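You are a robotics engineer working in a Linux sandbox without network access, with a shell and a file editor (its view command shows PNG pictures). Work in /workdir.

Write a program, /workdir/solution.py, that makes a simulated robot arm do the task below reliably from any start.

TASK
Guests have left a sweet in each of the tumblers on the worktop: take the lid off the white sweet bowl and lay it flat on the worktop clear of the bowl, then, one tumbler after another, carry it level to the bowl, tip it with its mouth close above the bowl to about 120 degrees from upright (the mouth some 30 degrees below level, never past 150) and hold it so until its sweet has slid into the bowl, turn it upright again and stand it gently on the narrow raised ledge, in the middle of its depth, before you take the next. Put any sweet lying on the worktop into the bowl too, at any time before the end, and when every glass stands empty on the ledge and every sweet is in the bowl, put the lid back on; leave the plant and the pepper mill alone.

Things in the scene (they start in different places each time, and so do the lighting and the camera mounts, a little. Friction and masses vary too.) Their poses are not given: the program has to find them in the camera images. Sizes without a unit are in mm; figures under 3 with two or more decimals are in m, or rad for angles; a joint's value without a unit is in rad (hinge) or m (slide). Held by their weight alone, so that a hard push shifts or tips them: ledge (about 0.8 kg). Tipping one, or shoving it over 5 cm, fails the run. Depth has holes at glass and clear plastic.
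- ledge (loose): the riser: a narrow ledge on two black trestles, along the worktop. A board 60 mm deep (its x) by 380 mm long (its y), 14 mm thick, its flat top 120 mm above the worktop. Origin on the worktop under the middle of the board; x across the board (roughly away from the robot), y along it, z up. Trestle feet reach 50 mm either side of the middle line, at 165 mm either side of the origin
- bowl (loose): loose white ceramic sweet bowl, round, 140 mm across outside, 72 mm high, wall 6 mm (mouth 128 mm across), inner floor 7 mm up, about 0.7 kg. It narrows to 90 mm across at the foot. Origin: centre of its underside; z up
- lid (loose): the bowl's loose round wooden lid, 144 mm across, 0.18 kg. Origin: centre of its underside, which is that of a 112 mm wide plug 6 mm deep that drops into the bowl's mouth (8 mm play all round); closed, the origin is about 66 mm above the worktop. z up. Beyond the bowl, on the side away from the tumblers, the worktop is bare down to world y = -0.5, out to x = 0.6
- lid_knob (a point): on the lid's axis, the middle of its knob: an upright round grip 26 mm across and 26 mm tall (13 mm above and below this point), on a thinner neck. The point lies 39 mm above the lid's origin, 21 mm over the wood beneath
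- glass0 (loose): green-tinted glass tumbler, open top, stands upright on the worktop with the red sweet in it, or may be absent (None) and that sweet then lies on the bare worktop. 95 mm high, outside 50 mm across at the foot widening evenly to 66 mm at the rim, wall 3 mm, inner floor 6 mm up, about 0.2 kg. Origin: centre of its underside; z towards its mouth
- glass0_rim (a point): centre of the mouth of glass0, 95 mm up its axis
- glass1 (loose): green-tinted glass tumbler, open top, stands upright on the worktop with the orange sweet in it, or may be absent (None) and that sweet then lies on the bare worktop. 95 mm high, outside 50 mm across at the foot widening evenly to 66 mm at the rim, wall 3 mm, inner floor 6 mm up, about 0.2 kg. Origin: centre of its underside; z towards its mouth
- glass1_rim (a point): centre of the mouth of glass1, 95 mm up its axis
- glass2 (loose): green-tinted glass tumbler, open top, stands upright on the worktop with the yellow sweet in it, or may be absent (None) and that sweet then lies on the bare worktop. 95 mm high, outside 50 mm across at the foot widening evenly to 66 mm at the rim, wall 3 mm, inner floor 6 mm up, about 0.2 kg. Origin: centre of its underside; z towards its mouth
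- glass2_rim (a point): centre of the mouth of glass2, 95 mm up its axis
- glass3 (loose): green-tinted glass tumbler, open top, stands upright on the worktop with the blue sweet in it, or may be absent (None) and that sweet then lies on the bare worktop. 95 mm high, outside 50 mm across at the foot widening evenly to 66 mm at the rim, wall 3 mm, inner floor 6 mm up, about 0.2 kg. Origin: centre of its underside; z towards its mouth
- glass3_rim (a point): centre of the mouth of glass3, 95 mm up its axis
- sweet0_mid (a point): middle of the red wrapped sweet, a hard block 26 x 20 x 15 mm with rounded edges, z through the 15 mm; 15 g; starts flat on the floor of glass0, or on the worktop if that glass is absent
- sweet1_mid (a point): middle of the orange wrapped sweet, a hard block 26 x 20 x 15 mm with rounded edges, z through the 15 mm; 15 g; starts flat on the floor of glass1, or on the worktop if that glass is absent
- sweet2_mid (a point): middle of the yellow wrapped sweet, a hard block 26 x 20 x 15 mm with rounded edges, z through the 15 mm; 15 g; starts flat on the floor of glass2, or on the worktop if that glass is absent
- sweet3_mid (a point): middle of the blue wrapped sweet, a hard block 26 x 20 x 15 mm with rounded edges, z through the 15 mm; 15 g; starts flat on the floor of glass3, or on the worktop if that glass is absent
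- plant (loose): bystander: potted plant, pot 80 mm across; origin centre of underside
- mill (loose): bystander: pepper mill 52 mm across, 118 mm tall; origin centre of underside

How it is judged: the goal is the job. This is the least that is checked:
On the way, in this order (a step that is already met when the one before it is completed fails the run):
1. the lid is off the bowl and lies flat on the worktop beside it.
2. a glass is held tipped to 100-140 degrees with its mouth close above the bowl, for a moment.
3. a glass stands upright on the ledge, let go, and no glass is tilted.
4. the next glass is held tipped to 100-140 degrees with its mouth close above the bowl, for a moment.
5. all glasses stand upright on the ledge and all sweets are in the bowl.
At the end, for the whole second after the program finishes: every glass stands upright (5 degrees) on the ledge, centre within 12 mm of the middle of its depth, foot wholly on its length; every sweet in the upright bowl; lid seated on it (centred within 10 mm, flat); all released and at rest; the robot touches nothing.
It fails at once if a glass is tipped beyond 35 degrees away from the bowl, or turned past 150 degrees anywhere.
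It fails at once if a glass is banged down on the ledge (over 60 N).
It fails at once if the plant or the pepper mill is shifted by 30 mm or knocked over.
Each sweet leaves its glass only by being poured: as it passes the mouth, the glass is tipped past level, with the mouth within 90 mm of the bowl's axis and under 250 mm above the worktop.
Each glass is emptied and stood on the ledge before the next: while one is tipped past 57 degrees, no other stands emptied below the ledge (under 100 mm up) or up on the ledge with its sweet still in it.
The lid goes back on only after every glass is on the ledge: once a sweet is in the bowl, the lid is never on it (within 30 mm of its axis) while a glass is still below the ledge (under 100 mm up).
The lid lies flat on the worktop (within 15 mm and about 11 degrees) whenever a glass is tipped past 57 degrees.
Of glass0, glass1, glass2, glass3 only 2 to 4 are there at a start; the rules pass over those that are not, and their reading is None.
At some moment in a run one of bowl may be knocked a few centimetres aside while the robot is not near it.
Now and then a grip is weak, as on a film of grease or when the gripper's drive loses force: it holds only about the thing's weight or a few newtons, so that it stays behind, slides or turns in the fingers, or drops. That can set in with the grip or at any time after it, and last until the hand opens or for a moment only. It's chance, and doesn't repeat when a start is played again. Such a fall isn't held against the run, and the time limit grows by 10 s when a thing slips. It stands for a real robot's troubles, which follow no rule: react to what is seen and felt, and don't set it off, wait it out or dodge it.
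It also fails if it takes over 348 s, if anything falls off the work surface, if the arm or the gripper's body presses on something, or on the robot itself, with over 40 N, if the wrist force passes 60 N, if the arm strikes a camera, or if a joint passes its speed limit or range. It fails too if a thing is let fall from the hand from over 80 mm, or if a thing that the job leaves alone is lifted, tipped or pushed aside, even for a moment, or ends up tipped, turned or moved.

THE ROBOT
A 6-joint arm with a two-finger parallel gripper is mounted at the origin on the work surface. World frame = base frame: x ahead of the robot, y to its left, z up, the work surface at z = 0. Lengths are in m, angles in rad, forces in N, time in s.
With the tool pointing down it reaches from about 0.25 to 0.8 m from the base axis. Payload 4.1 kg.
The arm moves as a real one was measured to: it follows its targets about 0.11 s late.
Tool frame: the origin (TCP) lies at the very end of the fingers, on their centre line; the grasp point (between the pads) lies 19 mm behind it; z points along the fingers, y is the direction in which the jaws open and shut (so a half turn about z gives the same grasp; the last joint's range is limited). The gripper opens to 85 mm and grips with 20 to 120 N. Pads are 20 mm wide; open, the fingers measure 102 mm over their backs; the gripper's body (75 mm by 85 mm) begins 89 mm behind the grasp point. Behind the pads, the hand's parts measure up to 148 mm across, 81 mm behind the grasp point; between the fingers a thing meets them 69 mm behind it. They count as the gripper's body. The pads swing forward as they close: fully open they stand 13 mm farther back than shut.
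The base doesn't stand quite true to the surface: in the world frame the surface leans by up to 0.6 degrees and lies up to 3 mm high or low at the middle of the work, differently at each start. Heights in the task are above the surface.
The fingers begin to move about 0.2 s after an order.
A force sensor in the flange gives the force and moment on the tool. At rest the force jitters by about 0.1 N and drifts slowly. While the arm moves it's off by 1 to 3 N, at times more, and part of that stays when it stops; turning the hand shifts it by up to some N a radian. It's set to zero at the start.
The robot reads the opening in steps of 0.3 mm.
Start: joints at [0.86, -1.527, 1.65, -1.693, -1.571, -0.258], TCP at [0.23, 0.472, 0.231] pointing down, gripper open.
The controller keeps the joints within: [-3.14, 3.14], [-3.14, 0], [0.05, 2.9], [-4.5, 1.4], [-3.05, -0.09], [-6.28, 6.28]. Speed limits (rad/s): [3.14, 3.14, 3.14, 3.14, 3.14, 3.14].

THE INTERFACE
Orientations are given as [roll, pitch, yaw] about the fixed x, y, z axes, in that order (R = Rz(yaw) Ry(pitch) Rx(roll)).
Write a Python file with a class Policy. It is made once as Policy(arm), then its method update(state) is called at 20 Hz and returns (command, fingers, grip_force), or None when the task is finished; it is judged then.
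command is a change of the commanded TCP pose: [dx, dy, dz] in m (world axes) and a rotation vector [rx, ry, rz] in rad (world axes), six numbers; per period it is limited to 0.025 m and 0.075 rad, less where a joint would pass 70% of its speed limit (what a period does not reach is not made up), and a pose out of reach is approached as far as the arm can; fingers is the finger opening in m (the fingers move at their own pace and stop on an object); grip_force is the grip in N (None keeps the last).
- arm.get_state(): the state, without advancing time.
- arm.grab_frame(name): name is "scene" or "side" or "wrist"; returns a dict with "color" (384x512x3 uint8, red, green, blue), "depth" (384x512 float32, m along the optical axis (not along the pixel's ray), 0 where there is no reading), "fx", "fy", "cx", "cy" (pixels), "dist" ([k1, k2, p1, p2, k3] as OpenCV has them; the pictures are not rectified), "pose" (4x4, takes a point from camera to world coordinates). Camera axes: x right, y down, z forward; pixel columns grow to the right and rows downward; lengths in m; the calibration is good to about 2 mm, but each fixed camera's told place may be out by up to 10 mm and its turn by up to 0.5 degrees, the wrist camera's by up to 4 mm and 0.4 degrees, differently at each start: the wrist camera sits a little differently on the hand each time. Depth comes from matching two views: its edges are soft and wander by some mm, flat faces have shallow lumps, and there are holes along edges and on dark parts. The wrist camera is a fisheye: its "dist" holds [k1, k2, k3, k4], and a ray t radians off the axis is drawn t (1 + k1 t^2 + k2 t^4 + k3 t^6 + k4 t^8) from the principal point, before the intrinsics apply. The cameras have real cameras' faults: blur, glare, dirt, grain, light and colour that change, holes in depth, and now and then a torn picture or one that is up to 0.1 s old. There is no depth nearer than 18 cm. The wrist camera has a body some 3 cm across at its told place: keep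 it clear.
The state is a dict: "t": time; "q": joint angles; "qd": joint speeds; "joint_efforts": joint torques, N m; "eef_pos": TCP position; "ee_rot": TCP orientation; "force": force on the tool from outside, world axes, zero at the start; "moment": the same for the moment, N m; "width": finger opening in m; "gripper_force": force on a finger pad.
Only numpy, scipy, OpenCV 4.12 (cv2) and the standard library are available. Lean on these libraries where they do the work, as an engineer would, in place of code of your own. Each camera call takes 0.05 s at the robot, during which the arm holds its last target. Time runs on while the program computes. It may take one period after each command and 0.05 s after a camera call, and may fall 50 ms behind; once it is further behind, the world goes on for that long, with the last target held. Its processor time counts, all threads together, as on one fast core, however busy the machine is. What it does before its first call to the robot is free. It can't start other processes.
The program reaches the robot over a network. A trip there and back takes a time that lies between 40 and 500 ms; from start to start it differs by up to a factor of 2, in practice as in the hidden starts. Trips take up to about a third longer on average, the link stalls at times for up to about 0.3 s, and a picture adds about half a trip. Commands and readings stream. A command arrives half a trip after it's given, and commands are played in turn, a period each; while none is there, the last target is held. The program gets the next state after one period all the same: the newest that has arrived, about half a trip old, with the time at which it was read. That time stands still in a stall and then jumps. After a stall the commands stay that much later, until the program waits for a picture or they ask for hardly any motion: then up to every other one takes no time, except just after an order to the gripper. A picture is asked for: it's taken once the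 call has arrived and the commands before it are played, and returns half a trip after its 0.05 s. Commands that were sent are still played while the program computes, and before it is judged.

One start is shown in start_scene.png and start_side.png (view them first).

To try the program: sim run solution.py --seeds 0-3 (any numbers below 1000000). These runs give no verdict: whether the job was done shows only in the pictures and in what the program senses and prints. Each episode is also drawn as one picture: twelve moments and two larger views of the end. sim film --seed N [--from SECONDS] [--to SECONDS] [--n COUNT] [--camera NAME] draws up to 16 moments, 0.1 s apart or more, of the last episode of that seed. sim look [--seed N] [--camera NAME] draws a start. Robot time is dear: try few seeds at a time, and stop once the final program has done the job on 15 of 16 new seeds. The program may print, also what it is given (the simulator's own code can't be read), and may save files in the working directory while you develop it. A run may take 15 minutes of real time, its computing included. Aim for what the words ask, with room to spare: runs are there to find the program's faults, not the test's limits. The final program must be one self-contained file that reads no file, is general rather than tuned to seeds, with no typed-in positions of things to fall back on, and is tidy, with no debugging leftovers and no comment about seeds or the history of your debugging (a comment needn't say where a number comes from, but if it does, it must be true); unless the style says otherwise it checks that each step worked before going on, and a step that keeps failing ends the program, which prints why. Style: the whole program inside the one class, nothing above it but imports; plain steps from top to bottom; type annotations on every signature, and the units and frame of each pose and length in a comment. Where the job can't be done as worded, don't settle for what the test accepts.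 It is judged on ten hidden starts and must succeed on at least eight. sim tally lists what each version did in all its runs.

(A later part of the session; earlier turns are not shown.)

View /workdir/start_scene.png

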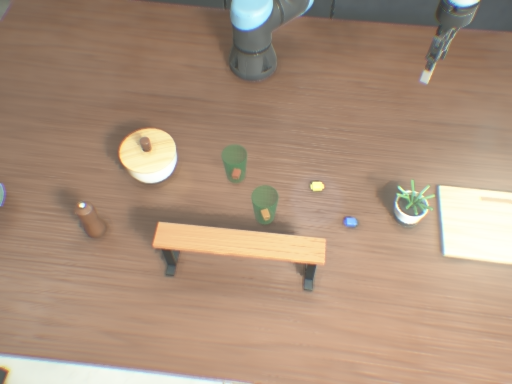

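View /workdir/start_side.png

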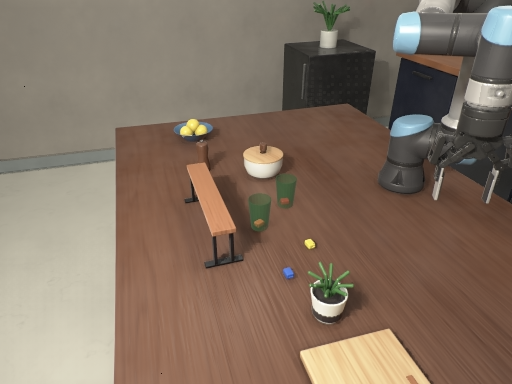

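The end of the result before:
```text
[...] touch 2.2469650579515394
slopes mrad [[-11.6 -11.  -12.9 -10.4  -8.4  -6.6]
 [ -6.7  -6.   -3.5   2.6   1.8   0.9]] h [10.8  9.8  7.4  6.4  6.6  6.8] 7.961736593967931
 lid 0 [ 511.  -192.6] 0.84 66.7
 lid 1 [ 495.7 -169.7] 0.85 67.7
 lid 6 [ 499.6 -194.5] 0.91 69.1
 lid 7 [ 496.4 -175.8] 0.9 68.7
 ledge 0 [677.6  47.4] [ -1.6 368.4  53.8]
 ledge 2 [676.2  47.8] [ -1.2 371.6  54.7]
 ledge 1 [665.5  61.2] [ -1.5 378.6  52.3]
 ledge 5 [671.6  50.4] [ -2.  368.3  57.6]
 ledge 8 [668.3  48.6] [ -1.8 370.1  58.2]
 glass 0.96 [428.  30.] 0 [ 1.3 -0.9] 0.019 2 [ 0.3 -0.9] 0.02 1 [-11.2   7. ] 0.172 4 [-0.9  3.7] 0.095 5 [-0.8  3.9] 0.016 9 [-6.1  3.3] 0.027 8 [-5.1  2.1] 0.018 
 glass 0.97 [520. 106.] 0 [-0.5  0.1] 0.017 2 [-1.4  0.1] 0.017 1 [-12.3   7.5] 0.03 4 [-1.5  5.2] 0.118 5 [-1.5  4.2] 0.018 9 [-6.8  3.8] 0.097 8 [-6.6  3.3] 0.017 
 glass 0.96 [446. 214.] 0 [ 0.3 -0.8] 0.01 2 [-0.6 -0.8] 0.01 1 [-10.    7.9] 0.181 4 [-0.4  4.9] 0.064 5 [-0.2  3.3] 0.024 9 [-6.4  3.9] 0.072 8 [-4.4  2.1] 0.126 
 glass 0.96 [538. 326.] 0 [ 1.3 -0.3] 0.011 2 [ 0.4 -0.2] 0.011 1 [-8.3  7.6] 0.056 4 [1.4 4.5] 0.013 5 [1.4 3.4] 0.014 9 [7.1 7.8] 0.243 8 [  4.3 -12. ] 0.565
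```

```bash
cd /workdir; cat > solution.py <<'E'
from collections.abc import Callable, Generator
from types import SimpleNamespace
from typing import Any

import cv2
import numpy as np
from scipy.optimize import least_squares
from scipy.spatial.transform import Rotation
from scipy.special import expit


class Policy:
    """Pours the sweets from the tumblers into the bowl and stands the tumblers on the ledge.

    Lengths are in m, angles in rad, forces in N and times in s. Positions are in the worktop frame
    (the world frame, tilted and raised so that the worktop is z = 0) unless a comment says otherwise.

    A hand pose is [x, y, z, heading, lean] of the grasp point: the jaws are always level, and the
    fingers lean from straight down towards the compass direction `heading`, the wrist camera's side.
    A glass pose is [x, y, z, heading, tilt] of its foot: the mouth tilts towards `heading`.
    """

    Steps = Generator[tuple, None, Any]  # yields one (command, fingers, force) each period
    View = SimpleNamespace  # one picture with its calibrated pose and its points

    # The things: heights above their own undersides, and radii.
    GLASS_HEIGHT, FOOT_RADIUS, RIM_RADIUS = 0.095, 0.025, 0.033
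    BOWL_HEIGHT, BOWL_RADIUS = 0.072, 0.070
    LID_RADIUS, LID_TOP, LID_KNOB, LID_SEAT = 0.072, 0.018, 0.039, 0.066
    LEDGE_HEIGHT, LEDGE_LENGTH = 0.120, 0.380

    # The robot.
    PERIOD = 0.05
    TIP = 0.019  # from the grasp point on to the TCP
    OPEN = 0.085

    # Choices.
    TRAVEL = 0.26  # height of the grasp point on the way between things
    LEAN = np.radians(50)  # lean of the hand on an upright glass
    POUR = np.radians(120)
    GRIP = 50.0

    # Plan views of the arm's reach: rows run along x and columns along y.
    CELL = 0.002
    CORNER = np.array([0.1, -0.6])
    GRID = np.stack(np.mgrid[:375, :600], -1) * CELL + CORNER

    def __init__(self, arm: Any) -> None:
        self.arm = arm
        self.state = arm.get_state()
        self.worktop = np.eye(4)  # worktop frame to world frame
        self.sent = (np.array(self.state["eef_pos"]), Rotation.from_euler("xyz", self.state["ee_rot"]))  # TCP, world
        self.hand = np.r_[self.sent[0] + [0, 0, self.TIP], self.state["ee_rot"][2], 0.0]  # commanded hand pose
        self.fingers, self.force = self.OPEN, self.GRIP
        self.rays = {}  # per camera: each pixel's ray at unit depth, camera frame
        self.shift = {name: np.zeros(2) for name in ("scene", "side", "wrist")}  # x, y; the wrist's turns with the hand
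        self.steps = self.job()

    def update(self, state: dict) -> tuple | None:
        self.state = state
        try:
            return next(self.steps, None)
        except RuntimeError as reason:
            self.say(f"stopped: {reason}")
            return None

    def say(self, text: str) -> None:
        print(f"{self.state['t']:6.1f} s  {text}")

    # ------------------------------------------------------------------ the job

    def job(self) -> Steps:
        self.first_look()
        yield from self.calibrate()
        yield from self.take_lid_off()
        places = self.ledge_places(len(self.glasses))
        for place in places:
            yield from self.pick_glass()
            yield from self.pour()
            yield from self.stand_on_ledge(place)
        yield from self.move([0.4, 0.1, 0.26, 0, 0])
        self.look("scene"); self.look("side")
        yield from self.hover(self.bowl, np.pi / 2)
        self.look("wrist")

    def first_look(self) -> None:
        scene = self.look("scene")
        self.bowl = self.find_lid(scene, self.LID_SEAT)
        self.ledge = self.find_ledge(scene)
        self.glasses = self.find_glasses(scene, 0.0)
        self.placed = []
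        self.lid = None
        self.clutter = self.find_clutter(scene)
        self.say(f"found {len(self.glasses)} glasses")

    def calibrate(self) -> Steps:
        quarter = np.pi / 2
        yield from self.hover(self.ledge[:2], quarter, 0.05)
        ledge_a = self.grab("wrist")
        yield from self.hover(self.ledge[:2], -quarter, 0.05)
        ledge_b = self.grab("wrist")
        yield from self.hover(self.bowl, -quarter)
        lid_b = self.grab("wrist")
        yield from self.hover(self.bowl, quarter)
        lid_a = self.grab("wrist")
        frames = [ledge_a, ledge_b, lid_a, lid_b]
        slope_x, slope_y, height = np.mean([self.fit_plane(frame) for frame in frames], axis=0)
        self.worktop[:3, :3] = Rotation.align_vectors([[-slope_x, -slope_y, 1]], [[0, 0, 1]])[0].as_matrix()
        self.worktop[2, 3] = height
        a, b = (self.find_lid(self.level(frame), self.LID_SEAT) for frame in (lid_a, lid_b))
        self.shift["wrist"] = Rotation.from_euler("z", -quarter).apply([*(b - a) / 2, 0])[:2]
        self.bowl = (a + b) / 2
        views = [self.level(frame) for frame in frames]
        self.ledge = np.mean([self.find_ledge(view) for view in views[:2]], axis=0)
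        for name in ("scene", "side"):
            fixed = self.look(name)
            gaps, weights = [], []
            for glass in self.glasses:
                others = [g for g in self.glasses if g is not glass]
                (p, e), (q, f) = (self.fit_glass([view], glass, (0, 1), others) for view in (views[0], fixed))
                gaps.append(p[:2] - q[:2]); weights.append(1 / (e + f) ** 2)
            self.shift[name] = np.average(gaps, axis=0, weights=weights)
            print(name, np.round(np.array(gaps) * 1e3, 1).tolist(), np.round(weights))
        print(self.shift)
        scene = self.look("scene")
        self.glasses = self.find_glasses(scene, 0.0)
        self.clutter = self.find_clutter(scene)
        spot = self.lid_spot()
        self.fingers = 0.0
        yield from self.move([*spot, 0.16, quarter, 0])
        yield from self.move([*spot, self.TIP + 0.004, quarter, 0])
        if not (yield from self.touch_down(0.014)):
            raise RuntimeError("no worktop")
        print("touch", self.hand[2] - self.TIP)
        self.worktop[2, 3] += self.hand[2] - self.TIP
        self.hand[2] = self.TIP
        yield from self.move([*spot, 0.16, quarter, 0])

    def take_lid_off(self) -> Steps:
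        self.fingers = 0.06
        yield from self.hover(self.bowl, np.pi / 2)
        self.bowl = self.find_lid(self.look("wrist"), self.LID_SEAT)
        knob = self.LID_KNOB + 0.006
        yield from self.move([*self.bowl, 0.16, np.pi / 2, 0], settle=False)
        yield from self.move([*self.bowl, self.LID_SEAT + knob, np.pi / 2, 0])
        yield from self.grip(0.0)
        print("knob", self.state["width"], self.state["gripper_force"])
        yield from self.rise(self.LID_SEAT + knob + 0.025)
        self.lid = self.lid_spot()
        yield from self.move([*self.lid, *self.hand[2:]], settle=False)
        yield from self.move([*self.lid, knob + 0.003, *self.hand[3:]])
        print((yield from self.touch_down(0.008)), self.hand[2] - knob)
        yield from self.grip(0.06)
        yield from self.rise(0.16)
        yield from self.hover(self.bowl, np.pi / 2)
        self.look("wrist")

    def pick_glass(self) -> Steps:
        glass = self.glasses.pop(0)
        self.hold = np.array([0.004, 0.047, self.LEAN])
        self.fingers = self.OPEN
        heading = self.best_heading(lambda h: [self.hand_for([*glass[:3], h, 0])], np.pi / 2)
        glass[3] = heading
        grasp = self.hand_for(glass)
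        yield from self.move([*grasp[:2], 0.19, *grasp[3:]], settle=False)
        yield from self.move(grasp)
        self.look("wrist")
        yield from self.grip(0.0)
        print("glass", self.state["width"], self.state["gripper_force"])
        yield from self.rise(grasp[2] + 0.02)
        self.measure_hold()
        yield from self.rise(grasp[2] + 0.11)

    def pour(self) -> Steps:
        heading = self.best_heading(lambda h: [self.pouring(h, t) for t in np.radians([0, 60, 100, 132])], np.pi / 2)
        start = self.pouring(heading, 0)
        yield from self.move([*start[:2], self.hand[2], *start[3:]], settle=False)
        yield from self.move(start)
        self.measure_hold(); self.look("wrist")
        yield from self.follow(lambda s: self.pouring(heading, s * self.POUR), 3.5)
        yield from self.settle()
        yield from self.wait(0.5)
        self.measure_hold(); self.look("wrist")
        yield from self.follow(lambda s: self.pouring(heading, (1 - s) * self.POUR), 3.0)
        yield from self.settle()
        self.measure_hold(); self.look("wrist")

    def stand_on_ledge(self, place: np.ndarray) -> Steps:
        heading = self.ledge[2]
        goal = np.r_[place, self.LEDGE_HEIGHT, heading, 0]
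        before = goal + [-0.11 * np.cos(heading), -0.11 * np.sin(heading), 0.025, 0, 0]
        yield from self.rise(self.hand_for(before)[2])
        yield from self.move(self.hand_for(before), settle=False)
        yield from self.move(self.hand_for(goal + [0, 0, 0.025, 0, 0]))
        self.measure_hold(); self.look("wrist")
        yield from self.move(self.hand_for(goal + [0, 0, 0.004, 0, 0]))
        print((yield from self.touch_down(0.010)), self.hand - self.hand_for(goal))
        yield from self.grip(self.OPEN)
        yield from self.move(self.hand_for(before + [0, 0, 0.05, 0, 0]))
        pose, misfit = self.fit_glass([self.look("scene")], goal, (0, 1), self.placed + self.glasses)
        print("placed", np.round((pose - goal) * 1e3, 1), misfit)
        self.placed.append(pose)

    # ------------------------------------------------------------------ planning

    def ledge_places(self, count: int) -> list[np.ndarray]:
        """Evenly spaced x, y on the ledge's middle line, the end away from the bowl first."""
        along = np.array([-np.sin(self.ledge[2]), np.cos(self.ledge[2])])
        return [self.ledge[:2] + 0.094 * ((count - 1) / 2 - k) * along for k in range(count)]

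    def lid_spot(self) -> np.ndarray:
        """The freest x, y beyond the bowl."""
        spots = [self.bowl + 0.21 * np.array([np.sin(a), -np.cos(a)]) for a in np.linspace(-0.7, 0.3, 11)]
        things = self.obstacles()
        return max(spots, key=lambda p: min((np.linalg.norm(things[:, :2] - p, axis=1) - things[:, 2]).min(), 0.13)
                   - 0.01 * abs(p[0] - self.bowl[0]))

    @staticmethod
    def tilted(heading: float, tilt: float) -> Rotation:
        return Rotation.from_euler("ZY", [heading, tilt])

    def hand_for(self, glass: np.ndarray) -> np.ndarray:
        """The hand pose that gives the held glass this pose."""
        forward, up, lean = self.hold
        return np.r_[glass[:3] + self.tilted(*glass[3:]).apply([forward, 0, up]), glass[3], lean - glass[4]]

    def held_glass(self) -> np.ndarray:
        forward, up, lean = self.hold
        heading, tilt = self.hand[3], lean - self.hand[4]
        return np.r_[self.hand[:3] - self.tilted(heading, tilt).apply([forward, 0, up]), heading, tilt]

    def pouring(self, heading: float, tilt: float) -> np.ndarray:
        """The hand pose with the glass at this tilt, clear above the bowl, its lip just short of the bowl's axis."""
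        lip, heel = self.tilted(heading, tilt).apply([[self.RIM_RADIUS, 0, self.GLASS_HEIGHT], [self.FOOT_RADIUS, 0, 0]])
        lowest = -0.005 * np.logaddexp(-lip[2] / 0.005, -heel[2] / 0.005)
        foot = self.bowl - 0.02 * np.array([np.cos(heading), np.sin(heading)]) - lip[:2]
        return self.hand_for(np.r_[foot, self.BOWL_HEIGHT + 0.015 - lowest, heading, tilt])

    def obstacles(self) -> np.ndarray:
        """Everything on the worktop as upright cylinders, rows of [x, y, radius, height]."""
        along = np.array([-np.sin(self.ledge[2]), np.cos(self.ledge[2])])
        rows = [[*self.ledge[:2] + s * along, 0.035, self.LEDGE_HEIGHT] for s in np.linspace(-0.17, 0.17, 18)]
        rows += [[*g[:2], self.RIM_RADIUS, g[2] + self.GLASS_HEIGHT] for g in self.glasses + self.placed]
        rows += [[*self.bowl, self.BOWL_RADIUS, self.BOWL_HEIGHT], [0, 0, 0.09, 0.24]]
        if self.lid is not None:
            rows += [[*self.lid, self.LID_RADIUS, self.LID_TOP], [*self.lid, 0.013, self.LID_KNOB + 0.013]]
        return np.vstack([rows, self.clutter])

    def clearance(self, hand: np.ndarray, things: np.ndarray) -> float:
        """Least gap between the hand or wrist and the things; -1 where the arm can't take the pose with ease."""
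        x, y, z = self.tool_rotation(hand).as_matrix().T
        wrist = hand[:3] - 0.289 * z
        if np.hypot(*wrist[:2]) < 0.25:
            return -1.0
        pan = np.arctan2(wrist[1], wrist[0]) - np.arcsin(0.1333 / np.hypot(*wrist[:2]))
        across = np.array([-np.sin(pan), np.cos(pan), 0])
        link = np.cross(z, across)
        if np.linalg.norm(link) < 0.3:
            return -1.0
        knuckle = wrist - 0.0997 * link / np.linalg.norm(link)
        forearm_end = knuckle - 0.1333 * across
        if not 0.25 < np.linalg.norm(forearm_end - [0, 0, 0.1625]) < 0.78:
            return -1.0
        # Spheres [camera side, jaw side, behind the grasp point, radius] that cover the hand.
        shape = np.array([[0, s * w, b, r] for s in (-1, 1) for w, b, r in (
            (0.045, 0.0, 0.012), (0.047, 0.025, 0.014), (0.052, 0.05, 0.018), (0.055, 0.081, 0.021))]
            + [[0, 0, b, 0.046] for b in (0.115, 0.15, 0.19, 0.23)] + [[0.073, 0, 0.17, 0.025]])
        centres = np.vstack([hand[:3] + shape[:, :3] @ [x, y, -z], wrist, knuckle, forearm_end])
        radii = np.r_[shape[:, 3], 0.065, 0.065, 0.065]
        aside = np.linalg.norm(centres[:, None, :2] - things[:, :2], axis=-1) - things[:, 2]
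        above = centres[:, 2:] - things[:, 3]
        return float((np.hypot(aside.clip(0), above.clip(0)) - radii[:, None]).min())

    def best_heading(self, poses: Callable[[float], list[np.ndarray]], liked: float) -> float:
        """The heading near the liked one whose hand poses keep best clear of everything."""
        things = self.obstacles()
        headings = liked + np.radians(np.arange(-80, 81, 10))
        gaps = np.array([min(self.clearance(pose, things) for pose in poses(h)) for h in headings])
        best = np.argmax(np.minimum(gaps, 0.04) - 0.008 * abs(headings - liked))
        print("gaps", np.round(gaps * 1e3), np.degrees(headings[best]))
        if gaps[best] < 0:
            raise RuntimeError("there is no room for the hand")
        return headings[best]

    # ------------------------------------------------------------------ moving

    @staticmethod
    def tool_rotation(hand: np.ndarray) -> Rotation:
        return Rotation.from_euler("ZYX", [hand[3], -hand[4], np.pi])

    def step(self, hand: np.ndarray) -> tuple:
        """One period's order, which takes the commanded pose to this hand pose."""
        self.hand = np.array(hand, float)
        turn = self.tool_rotation(hand)
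        position = self.worktop[:3] @ np.r_[hand[:3] + turn.apply([0, 0, self.TIP]), 1]
        turn = Rotation.from_matrix(self.worktop[:3, :3]) * turn
        command = np.r_[position - self.sent[0], (turn * self.sent[1].inv()).as_rotvec()]
        self.sent = (position, turn)
        return command, self.fingers, self.force

    def wait(self, seconds: float) -> Steps:
        for _ in range(round(seconds / self.PERIOD)):
            yield self.step(self.hand)

    def follow(self, path: Callable[[float], np.ndarray], seconds: float) -> Steps:
        """Run along path(0..1), starting and ending softly."""
        for phase in np.linspace(0, np.pi, int(seconds / self.PERIOD) + 2)[1:]:
            yield self.step(path((1 - np.cos(phase)) / 2))

    def move(self, goal: np.ndarray | list, settle: bool = True) -> Steps:
        start, change = self.hand, goal - self.hand
        distance, angle = np.linalg.norm(change[:3]), np.linalg.norm(change[3:])
        seconds = max(distance / 0.2, np.sqrt(distance / 0.15), angle / 0.8, np.sqrt(angle / 0.8))
        yield from self.follow(lambda s: start + s * change, seconds)
        if settle:
            yield from self.settle()

    def rise(self, height: float) -> Steps:
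        yield from self.move([*self.hand[:2], max(height, self.hand[2]), *self.hand[3:]], settle=False)

    def hover(self, target: np.ndarray, heading: float, short: float = 0.0) -> Steps:
        """Bring the wrist camera over x, y, or this far short of it."""
        position = target - (0.073 + short) * np.array([np.cos(heading), np.sin(heading)])
        yield from self.move([*position, 0.24, heading, 0])

    def settle(self) -> Steps:
        for _ in range(60):
            yield self.step(self.hand)
            if np.linalg.norm(self.state["eef_pos"] - self.sent[0]) < 0.0004 and np.abs(self.state["qd"]).max() < 0.02:
                return
        raise RuntimeError("the arm did not reach its target")

    def grip(self, opening: float) -> Steps:
        self.fingers = opening
        start, since, width = self.state["width"], self.state["t"], self.state["width"]
        for _ in range(70):
            yield self.step(self.hand)
            if abs(self.state["width"] - width) > 0.0005:
                since, width = self.state["t"], self.state["width"]
            if abs(width - start) > 0.002 and self.state["t"] - since > 0.25:
                return

    def touch_down(self, reach: float) -> Steps:
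        """Lower the hand by at most this much until it feels support; returns whether it did."""
        yield from self.wait(0.15)
        free, bottom = self.state["force"][2], self.hand[2] - reach
        for _ in range(400):
            lead = self.state["eef_pos"][2] - self.sent[0][2]
            if self.state["force"][2] - free > 4.5:
                yield self.step(self.hand + [0, 0, lead, 0, 0])
                return True
            if self.hand[2] < bottom and lead < 0.0002:
                break
            yield self.step(self.hand - [0, 0, 0.0002 * (lead < 0.0007 and self.hand[2] >= bottom), 0, 0])
        return False

    # ------------------------------------------------------------------ seeing

    def grab(self, name: str) -> dict:
        """A picture with its points in the camera frame (NaN in the holes)."""
        frame = dict(self.arm.grab_frame(name), name=name, heading=self.hand[3])
        frame["matrix"] = np.array([[frame["fx"], 0, frame["cx"]], [0, frame["fy"], frame["cy"]], [0, 0, 1]])
        frame["lens"] = cv2.fisheye if name == "wrist" else cv2
        if name not in self.rays:
            rows, columns = np.indices(frame["depth"].shape, float)
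            rays = frame["lens"].undistortPoints(np.dstack([columns, rows]).reshape(-1, 1, 2), frame["matrix"], frame["dist"])
            rays = np.dstack([rays.reshape(*rows.shape, 2), np.ones_like(rows)]).astype(np.float32)
            rays[np.hypot(columns - frame["cx"], rows - frame["cy"]) > 1.25 * frame["fx"]] = np.nan
            self.rays[name] = rays
        frame["points"] = self.rays[name] * np.where(frame["depth"] > 0, frame["depth"], np.nan)[..., None]
        return frame

    @staticmethod
    def fit_plane(frame: dict) -> np.ndarray:
        """The worktop as z = a x + b y + c in the world frame, going by the camera's told pose."""
        pose = frame["pose"]
        points = frame["points"][::3, ::3].reshape(-1, 3) @ pose[:3, :3].T + pose[:3, 3]
        near = (abs(points[:, 2]) < 0.03) & (points[:, 0] > 0.2) & (np.hypot(*points[:, :2].T) < 0.8) & (abs(points[:, 1]) < 0.45)
        if frame["name"] == "wrist":
            near &= np.hypot(*(points[:, :2] - pose[:2, 3]).T) < 0.35
        terms, heights = np.c_[points[near, :2], np.ones(near.sum())], points[near, 2]
        keep = np.ones(len(heights), bool)
        for _ in range(5):
            plane = np.linalg.lstsq(terms[keep], heights[keep])[0]
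            errors = abs(heights - terms @ plane)
            keep = errors < 3 * np.median(errors)
        return plane

    def level(self, frame: dict) -> View:
        """Put a picture in the worktop frame: its tilt and height come from the worktop it shows."""
        plane, told = self.fit_plane(frame), frame["pose"]
        pose = np.linalg.inv(self.worktop) @ told
        pose[:3, :3] = Rotation.align_vectors([[0, 0, 1]], [[*-plane[:2], 1]])[0].as_matrix() @ told[:3, :3]
        pose[2, 3] = told[2, 3] - plane @ [*told[:2, 3], 1]
        turn = Rotation.from_euler("z", frame["heading"] if frame["name"] == "wrist" else 0)
        pose[:3, 3] += turn.apply([*self.shift[frame["name"]], 0])
        kernel = cv2.getStructuringElement(cv2.MORPH_ELLIPSE, (7, 7))
        holes = cv2.morphologyEx(np.uint8(frame["depth"] == 0), cv2.MORPH_OPEN, kernel)
        points = cv2.transform(frame["points"], pose[:3])
        return SimpleNamespace(**frame | {"pose": pose, "points": points, "holes": holes, "rays": self.rays[frame["name"]]})

    def look(self, name: str) -> View:
        return self.level(self.grab(name))

    def plan_view(self, view: View, image: np.ndarray, height: float) -> np.ndarray:
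        """Lay an image of this view onto GRID at this height."""
        x, y, z = np.r_[self.CORNER, height] - view.pose[:3, 3]
        to_ray = view.pose[:3, :3].T @ [[0, self.CELL, x], [self.CELL, 0, y], [0, 0, z]]
        maps = view.lens.initUndistortRectifyMap(
            view.matrix, view.dist, np.eye(3), np.linalg.inv(to_ray), self.GRID.shape[1::-1], cv2.CV_32FC1)
        return cv2.remap(image.astype(np.float32), *maps, cv2.INTER_LINEAR)

    def disc_mean(self, plan: np.ndarray, radius: float) -> np.ndarray:
        size = 2 * round(radius / self.CELL) + 1
        disc = cv2.getStructuringElement(cv2.MORPH_ELLIPSE, (size, size))
        return cv2.filter2D(plan, -1, disc / disc.sum())

    def peak(self, score: np.ndarray) -> np.ndarray:
        return self.GRID[np.unravel_index(score.argmax(), score.shape)]

    def within(self, centre: np.ndarray, radius: float) -> np.ndarray:
        return np.hypot(self.GRID[..., 0] - centre[0], self.GRID[..., 1] - centre[1]) < radius

    def find_lid(self, view: View, height: float) -> np.ndarray:
        """x, y of the lid whose underside is at this height."""
        top = height + self.LID_TOP
        wood = self.plan_view(view, abs(view.points[..., 2] - top) < 0.011, top)
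        score = self.disc_mean(wood, self.LID_RADIUS)
        if score.max() < 0.6:
            raise RuntimeError("the lid is not to be seen")
        centre = self.peak(score)
        outline = cv2.convexHull(cv2.findNonZero(np.uint8((wood > 0.5) & self.within(centre, self.LID_RADIUS + 0.008))))
        return self.GRID[cv2.fillConvexPoly(np.zeros(wood.shape, np.uint8), outline, 1) > 0].mean(axis=0)

    def find_ledge(self, view: View) -> np.ndarray:
        """[x, y, heading] of the ledge: its middle, and the direction across it away from the robot."""
        top = np.uint8(self.plan_view(view, abs(view.points[..., 2] - self.LEDGE_HEIGHT) < 0.012, self.LEDGE_HEIGHT) > 0.5)
        top = cv2.morphologyEx(cv2.morphologyEx(top, cv2.MORPH_CLOSE, np.ones((3, 3))), cv2.MORPH_OPEN, np.ones((7, 7)))
        _, labels, stats, _ = cv2.connectedComponentsWithStats(top)
        board = self.GRID[labels == 1 + stats[1:, cv2.CC_STAT_AREA].argmax()]
        middle = board.mean(axis=0)
        along = np.linalg.svd(board - middle, full_matrices=False)[2][0]
        along *= np.sign(along[1])
        ends = np.percentile((board - middle) @ along, [0.5, 99.5])
        return np.r_[middle + along * ends.mean(), np.arctan2(-along[0], along[1])]

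    def find_glasses(self, view: View, height: float) -> list[np.ndarray]:
        """Poses of the glasses standing at this height, from right to left; each leaves a hole in the depth."""
        score = (self.disc_mean(self.plan_view(view, view.holes, height), self.FOOT_RADIUS)
                 + self.disc_mean(self.plan_view(view, view.holes, height + self.GLASS_HEIGHT), self.RIM_RADIUS)) / 2
        found = []
        while score.max() > 0.85:
            found.append(np.r_[self.peak(score), height, 0, 0])
            score[self.within(found[-1], 0.06)] = 0
        found = [self.fit_glass([view], g, (0, 1), [o for o in found if o is not g])[0] for g in found]
        return sorted(found, key=lambda glass: glass[1])

    def find_clutter(self, view: View) -> np.ndarray:
        """Whatever else stands on the worktop, as small cylinders [x, y, radius, height]."""
        points = view.points[::2, ::2].reshape(-1, 3)
        points = points[(points[:, 2] > 0.015) & (points[:, 2] < 0.21) & (points[:, 0] > 0.25)]
        across, along = self.tilted(self.ledge[2], 0).inv().apply(points - [*self.ledge[:2], 0]).T[:2]
        points = points[(np.hypot(*(points[:, :2] - self.bowl).T) > 0.13) & ((abs(across) > 0.11) | (abs(along) > 0.24))]
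        points = points[np.argsort(-points[:, 2])]
        points = points[np.unique(np.round(points[:, :2] / 0.02), axis=0, return_index=True)[1]]
        return np.c_[points[:, :2], np.full(len(points), 0.015), points[:, 2]]

    def outside_glass(self, view: View, glass: np.ndarray, rays: np.ndarray) -> np.ndarray:
        """How far each ray (x, y at unit depth) passes outside the outline of a glass in this pose."""
        angles = np.linspace(0, 2 * np.pi, 20, endpoint=False)
        ring = np.c_[np.cos(angles), np.sin(angles), 0 * angles]
        shape = np.r_[self.FOOT_RADIUS * ring, self.RIM_RADIUS * ring + [0, 0, self.GLASS_HEIGHT]]
        points = (self.tilted(*glass[3:]).apply(shape) + glass[:3] - view.pose[:3, 3]) @ view.pose[:3, :3]
        flat = points[:, :2] / points[:, 2:]
        corners = flat[cv2.convexHull(np.float32(flat), returnPoints=False)[:, 0]]
        normals = (np.roll(corners, -1, axis=0) - corners) @ [[0, -1], [1, 0]]
        normals /= np.linalg.norm(normals, axis=1, keepdims=True)
        return (rays @ normals.T - (normals * corners).sum(axis=1)).max(axis=1) * points[:, 2].mean()

    def fit_glass(self, views: list[View], guess: np.ndarray, free: tuple, others: list[np.ndarray]) -> tuple[np.ndarray, float]:
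        """Fit the free entries of a glass pose to the depth holes; returns the pose and the misfit (0 to 1)."""
        evidence = []
        for view in views:
            middle = (guess[:3] + self.tilted(*guess[3:]).apply([0, 0, 0.05]) - view.pose[:3, 3]) @ view.pose[:3, :3]
            near = np.hypot(*(view.rays[..., :2] - middle[:2] / middle[2]).transpose(2, 0, 1)) < 0.09 / middle[2]
            rays, hole = view.rays[near, :2], view.holes[near] > 0
            behind = (view.points[near, 2] < guess[2] + 0.01) | (view.depth[near] > middle[2] + 0.06)
            use = (hole | behind) & (self.outside_glass(view, guess, rays) < 0.03)
            for other in others:
                use &= ~hole | (self.outside_glass(view, other, rays) > 0.004)
            evidence.append((view, rays[use], hole[use]))
        basis = np.diag([0.01, 0.01, 0.01, 0.2, 0.2])[list(free)]
        change = np.zeros(len(free))
        for softness in (0.004, 0.001):
            fit = least_squares(lambda c: np.concatenate([
                expit(-self.outside_glass(view, guess + c @ basis, rays) / softness) - hole
                for view, rays, hole in evidence] + [0.3 * c]), change, ftol=1e-3, max_nfev=15)
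            change = fit.x
        return guess + change @ basis, float(np.mean(fit.fun ** 2))

    def measure_hold(self) -> None:
        guess = self.held_glass()
        glass, misfit = self.fit_glass([self.look("scene"), self.look("side")], guess, (0, 1, 2, 4), self.glasses + self.placed)
        forward, aside, up = self.tilted(*glass[3:]).inv().apply(self.hand[:3] - glass[:3])
        self.say(f"hold {forward*1e3:.1f} {aside*1e3:.1f} {up*1e3:.1f} lean {np.degrees(self.hand[4] + glass[4]):.1f} misfit {misfit:.3f} w {self.state['width']*1e3:.1f} f {self.state['gripper_force']:.1f}")
E
cat > devtail.py <<'E'

import pickle as _pk, time as _tm, traceback as _tb
_P=Policy
class Policy(_P):
    def __init__(s,arm):
        s._fr=[];s._log=[];s._txt=[]; super().__init__(arm)
    def grab(s,name):
        f=super().grab(name)
        s._fr.append(dict(frame={k:v for k,v in f.items() if k in('color','depth','fx','fy','cx','cy','dist','pose')},name=name,t=s.state['t'],hand=s.hand.copy(),width=s.state['width'],
            attrs=_pk.loads(_pk.dumps({k:getattr(s,k) for k in('worktop','shift','hold','bowl','lid','ledge','glasses','placed','clutter') if hasattr(s,k)}))))
        return f
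    def update(s,st):
        s._log.append(dict(st,hand=s.hand.copy(),fingers=s.fingers))
        try: r=super().update(st)
        except Exception: print(_tb.format_exc()); r=None
        if r is None:
            fn=f'd/run_{int(_tm.time()*100)%100000000}.pkl'; print(fn); _pk.dump((s._fr,s._log),open(fn,'wb'))
        return r
E
cat > dev.sh <<'E'
cat solution.py devtail.py > dev.py; sim run dev.py --seeds $1
E
sh dev.sh 1-2
```

```text
seed 1: ran (64.76 s, 0.27 s of it while the program computed)
  peaks (forces smoothed over 0.04 s; joint_speed as a share of its limit): {'wrist_N': 15.11, 'joint_speed': 0.7}
  printed:
       0.0 s  found 4 glasses
    scene [[-3.8, 5.5], [-4.3, 6.8], [-3.7, 6.8], [-1.4, 6.5]] [826. 928. 545.  83.]
    side [[-0.3, -0.2], [-0.8, 1.4], [-1.0, 0.4], [1.0, 0.8]] [314. 981. 151.  81.]
    {'scene': array([-0.00388372,  0.00631938]), 'side': array([-0.0006338 ,  0.00096184]), 'wrist': array([ 0.00119999, -0.00218773])}
    touch -0.0005590065625775131
    knob 0.022616 50.24328242987394
    True -9.629211561926199e-05
    gaps [-1000. -1000. -1000. -1000. -1000.    70.    60.    52.    47.    41.
        36.    32.    31.    23.    15.     3.    -6.] 90.0
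    glass 0.058339 50.212327763657484
      41.5 s  hold 3.9 -0.7 48.1 lean 50.1 misfit 0.010 w 58.3 f 53.4
    gaps [-1000.   -14.   -21.   -23.   -36.   -36. -1000. -1000. -1000.     6.
        11.    22.    39. -1000. -1000. -1000. -1000.] 130.0
      45.1 s  hold 1.9 0.8 47.5 lean 49.7 misfit 0.011 w 58.3 f 53.4
      50.6 s  hold 2.7 -1.2 43.0 lean 43.1 misfit 0.085 w 58.3 f 52.9
      55.0 s  hold 0.4 1.3 46.7 lean 44.4 misfit 0.029 w 58.1 f 53.3
      63.3 s  stopped: the arm did not reach its target
    d/run_22487981.pkl
seed 2: ran (54.83 s, 0.16 s of it while the program computed)
  peaks (forces smoothed over 0.04 s; joint_speed as a share of its limit): {'wrist_N': 12.17, 'joint_speed': 0.67}
  printed:
       0.0 s  found 2 glasses
    scene [[9.6, -1.0], [11.3, -1.7]] [2445. 3809.]
    side [[-5.9, -6.5], [-5.1, -6.4]] [2455. 3607.]
    {'scene': array([ 0.01065241, -0.00145268]), 'side': array([-0.00539436, -0.00644024]), 'wrist': array([0.0022428 , 0.00108704])}
    touch -0.0031212107065072235
    knob 0.022616 50.19643731415272
    True -0.00015098612392840105
    gaps [   21. -1000.    39.    40.    36.    33.    27.    16.     6.    -2.
        -8.   -14.   -21.   -28.   -35.   -39.   -42.] 40.0
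    glass 0.057311 53.19597420948412
      41.8 s  hold 4.5 2.8 49.8 lean 49.0 misfit 0.016 w 57.3 f 53.1
    gaps [-1000.   -17.    -9.    -4.    -4.     3. -1000. -1000. -1000.    26.
        30.    37.    39. -1000. -1000. -1000. -1000.] 130.0
      46.0 s  hold 7.5 -0.2 47.6 lean 49.6 misfit 0.011 w 57.3 f 53.2
      53.4 s  stopped: the arm did not reach its target
    d/run_22485906.pkl
seed 1 drawn, picture: /workdir/pics/film_8_1.png
seed 2 drawn, picture: /workdir/pics/film_8_2.png
2 run
```

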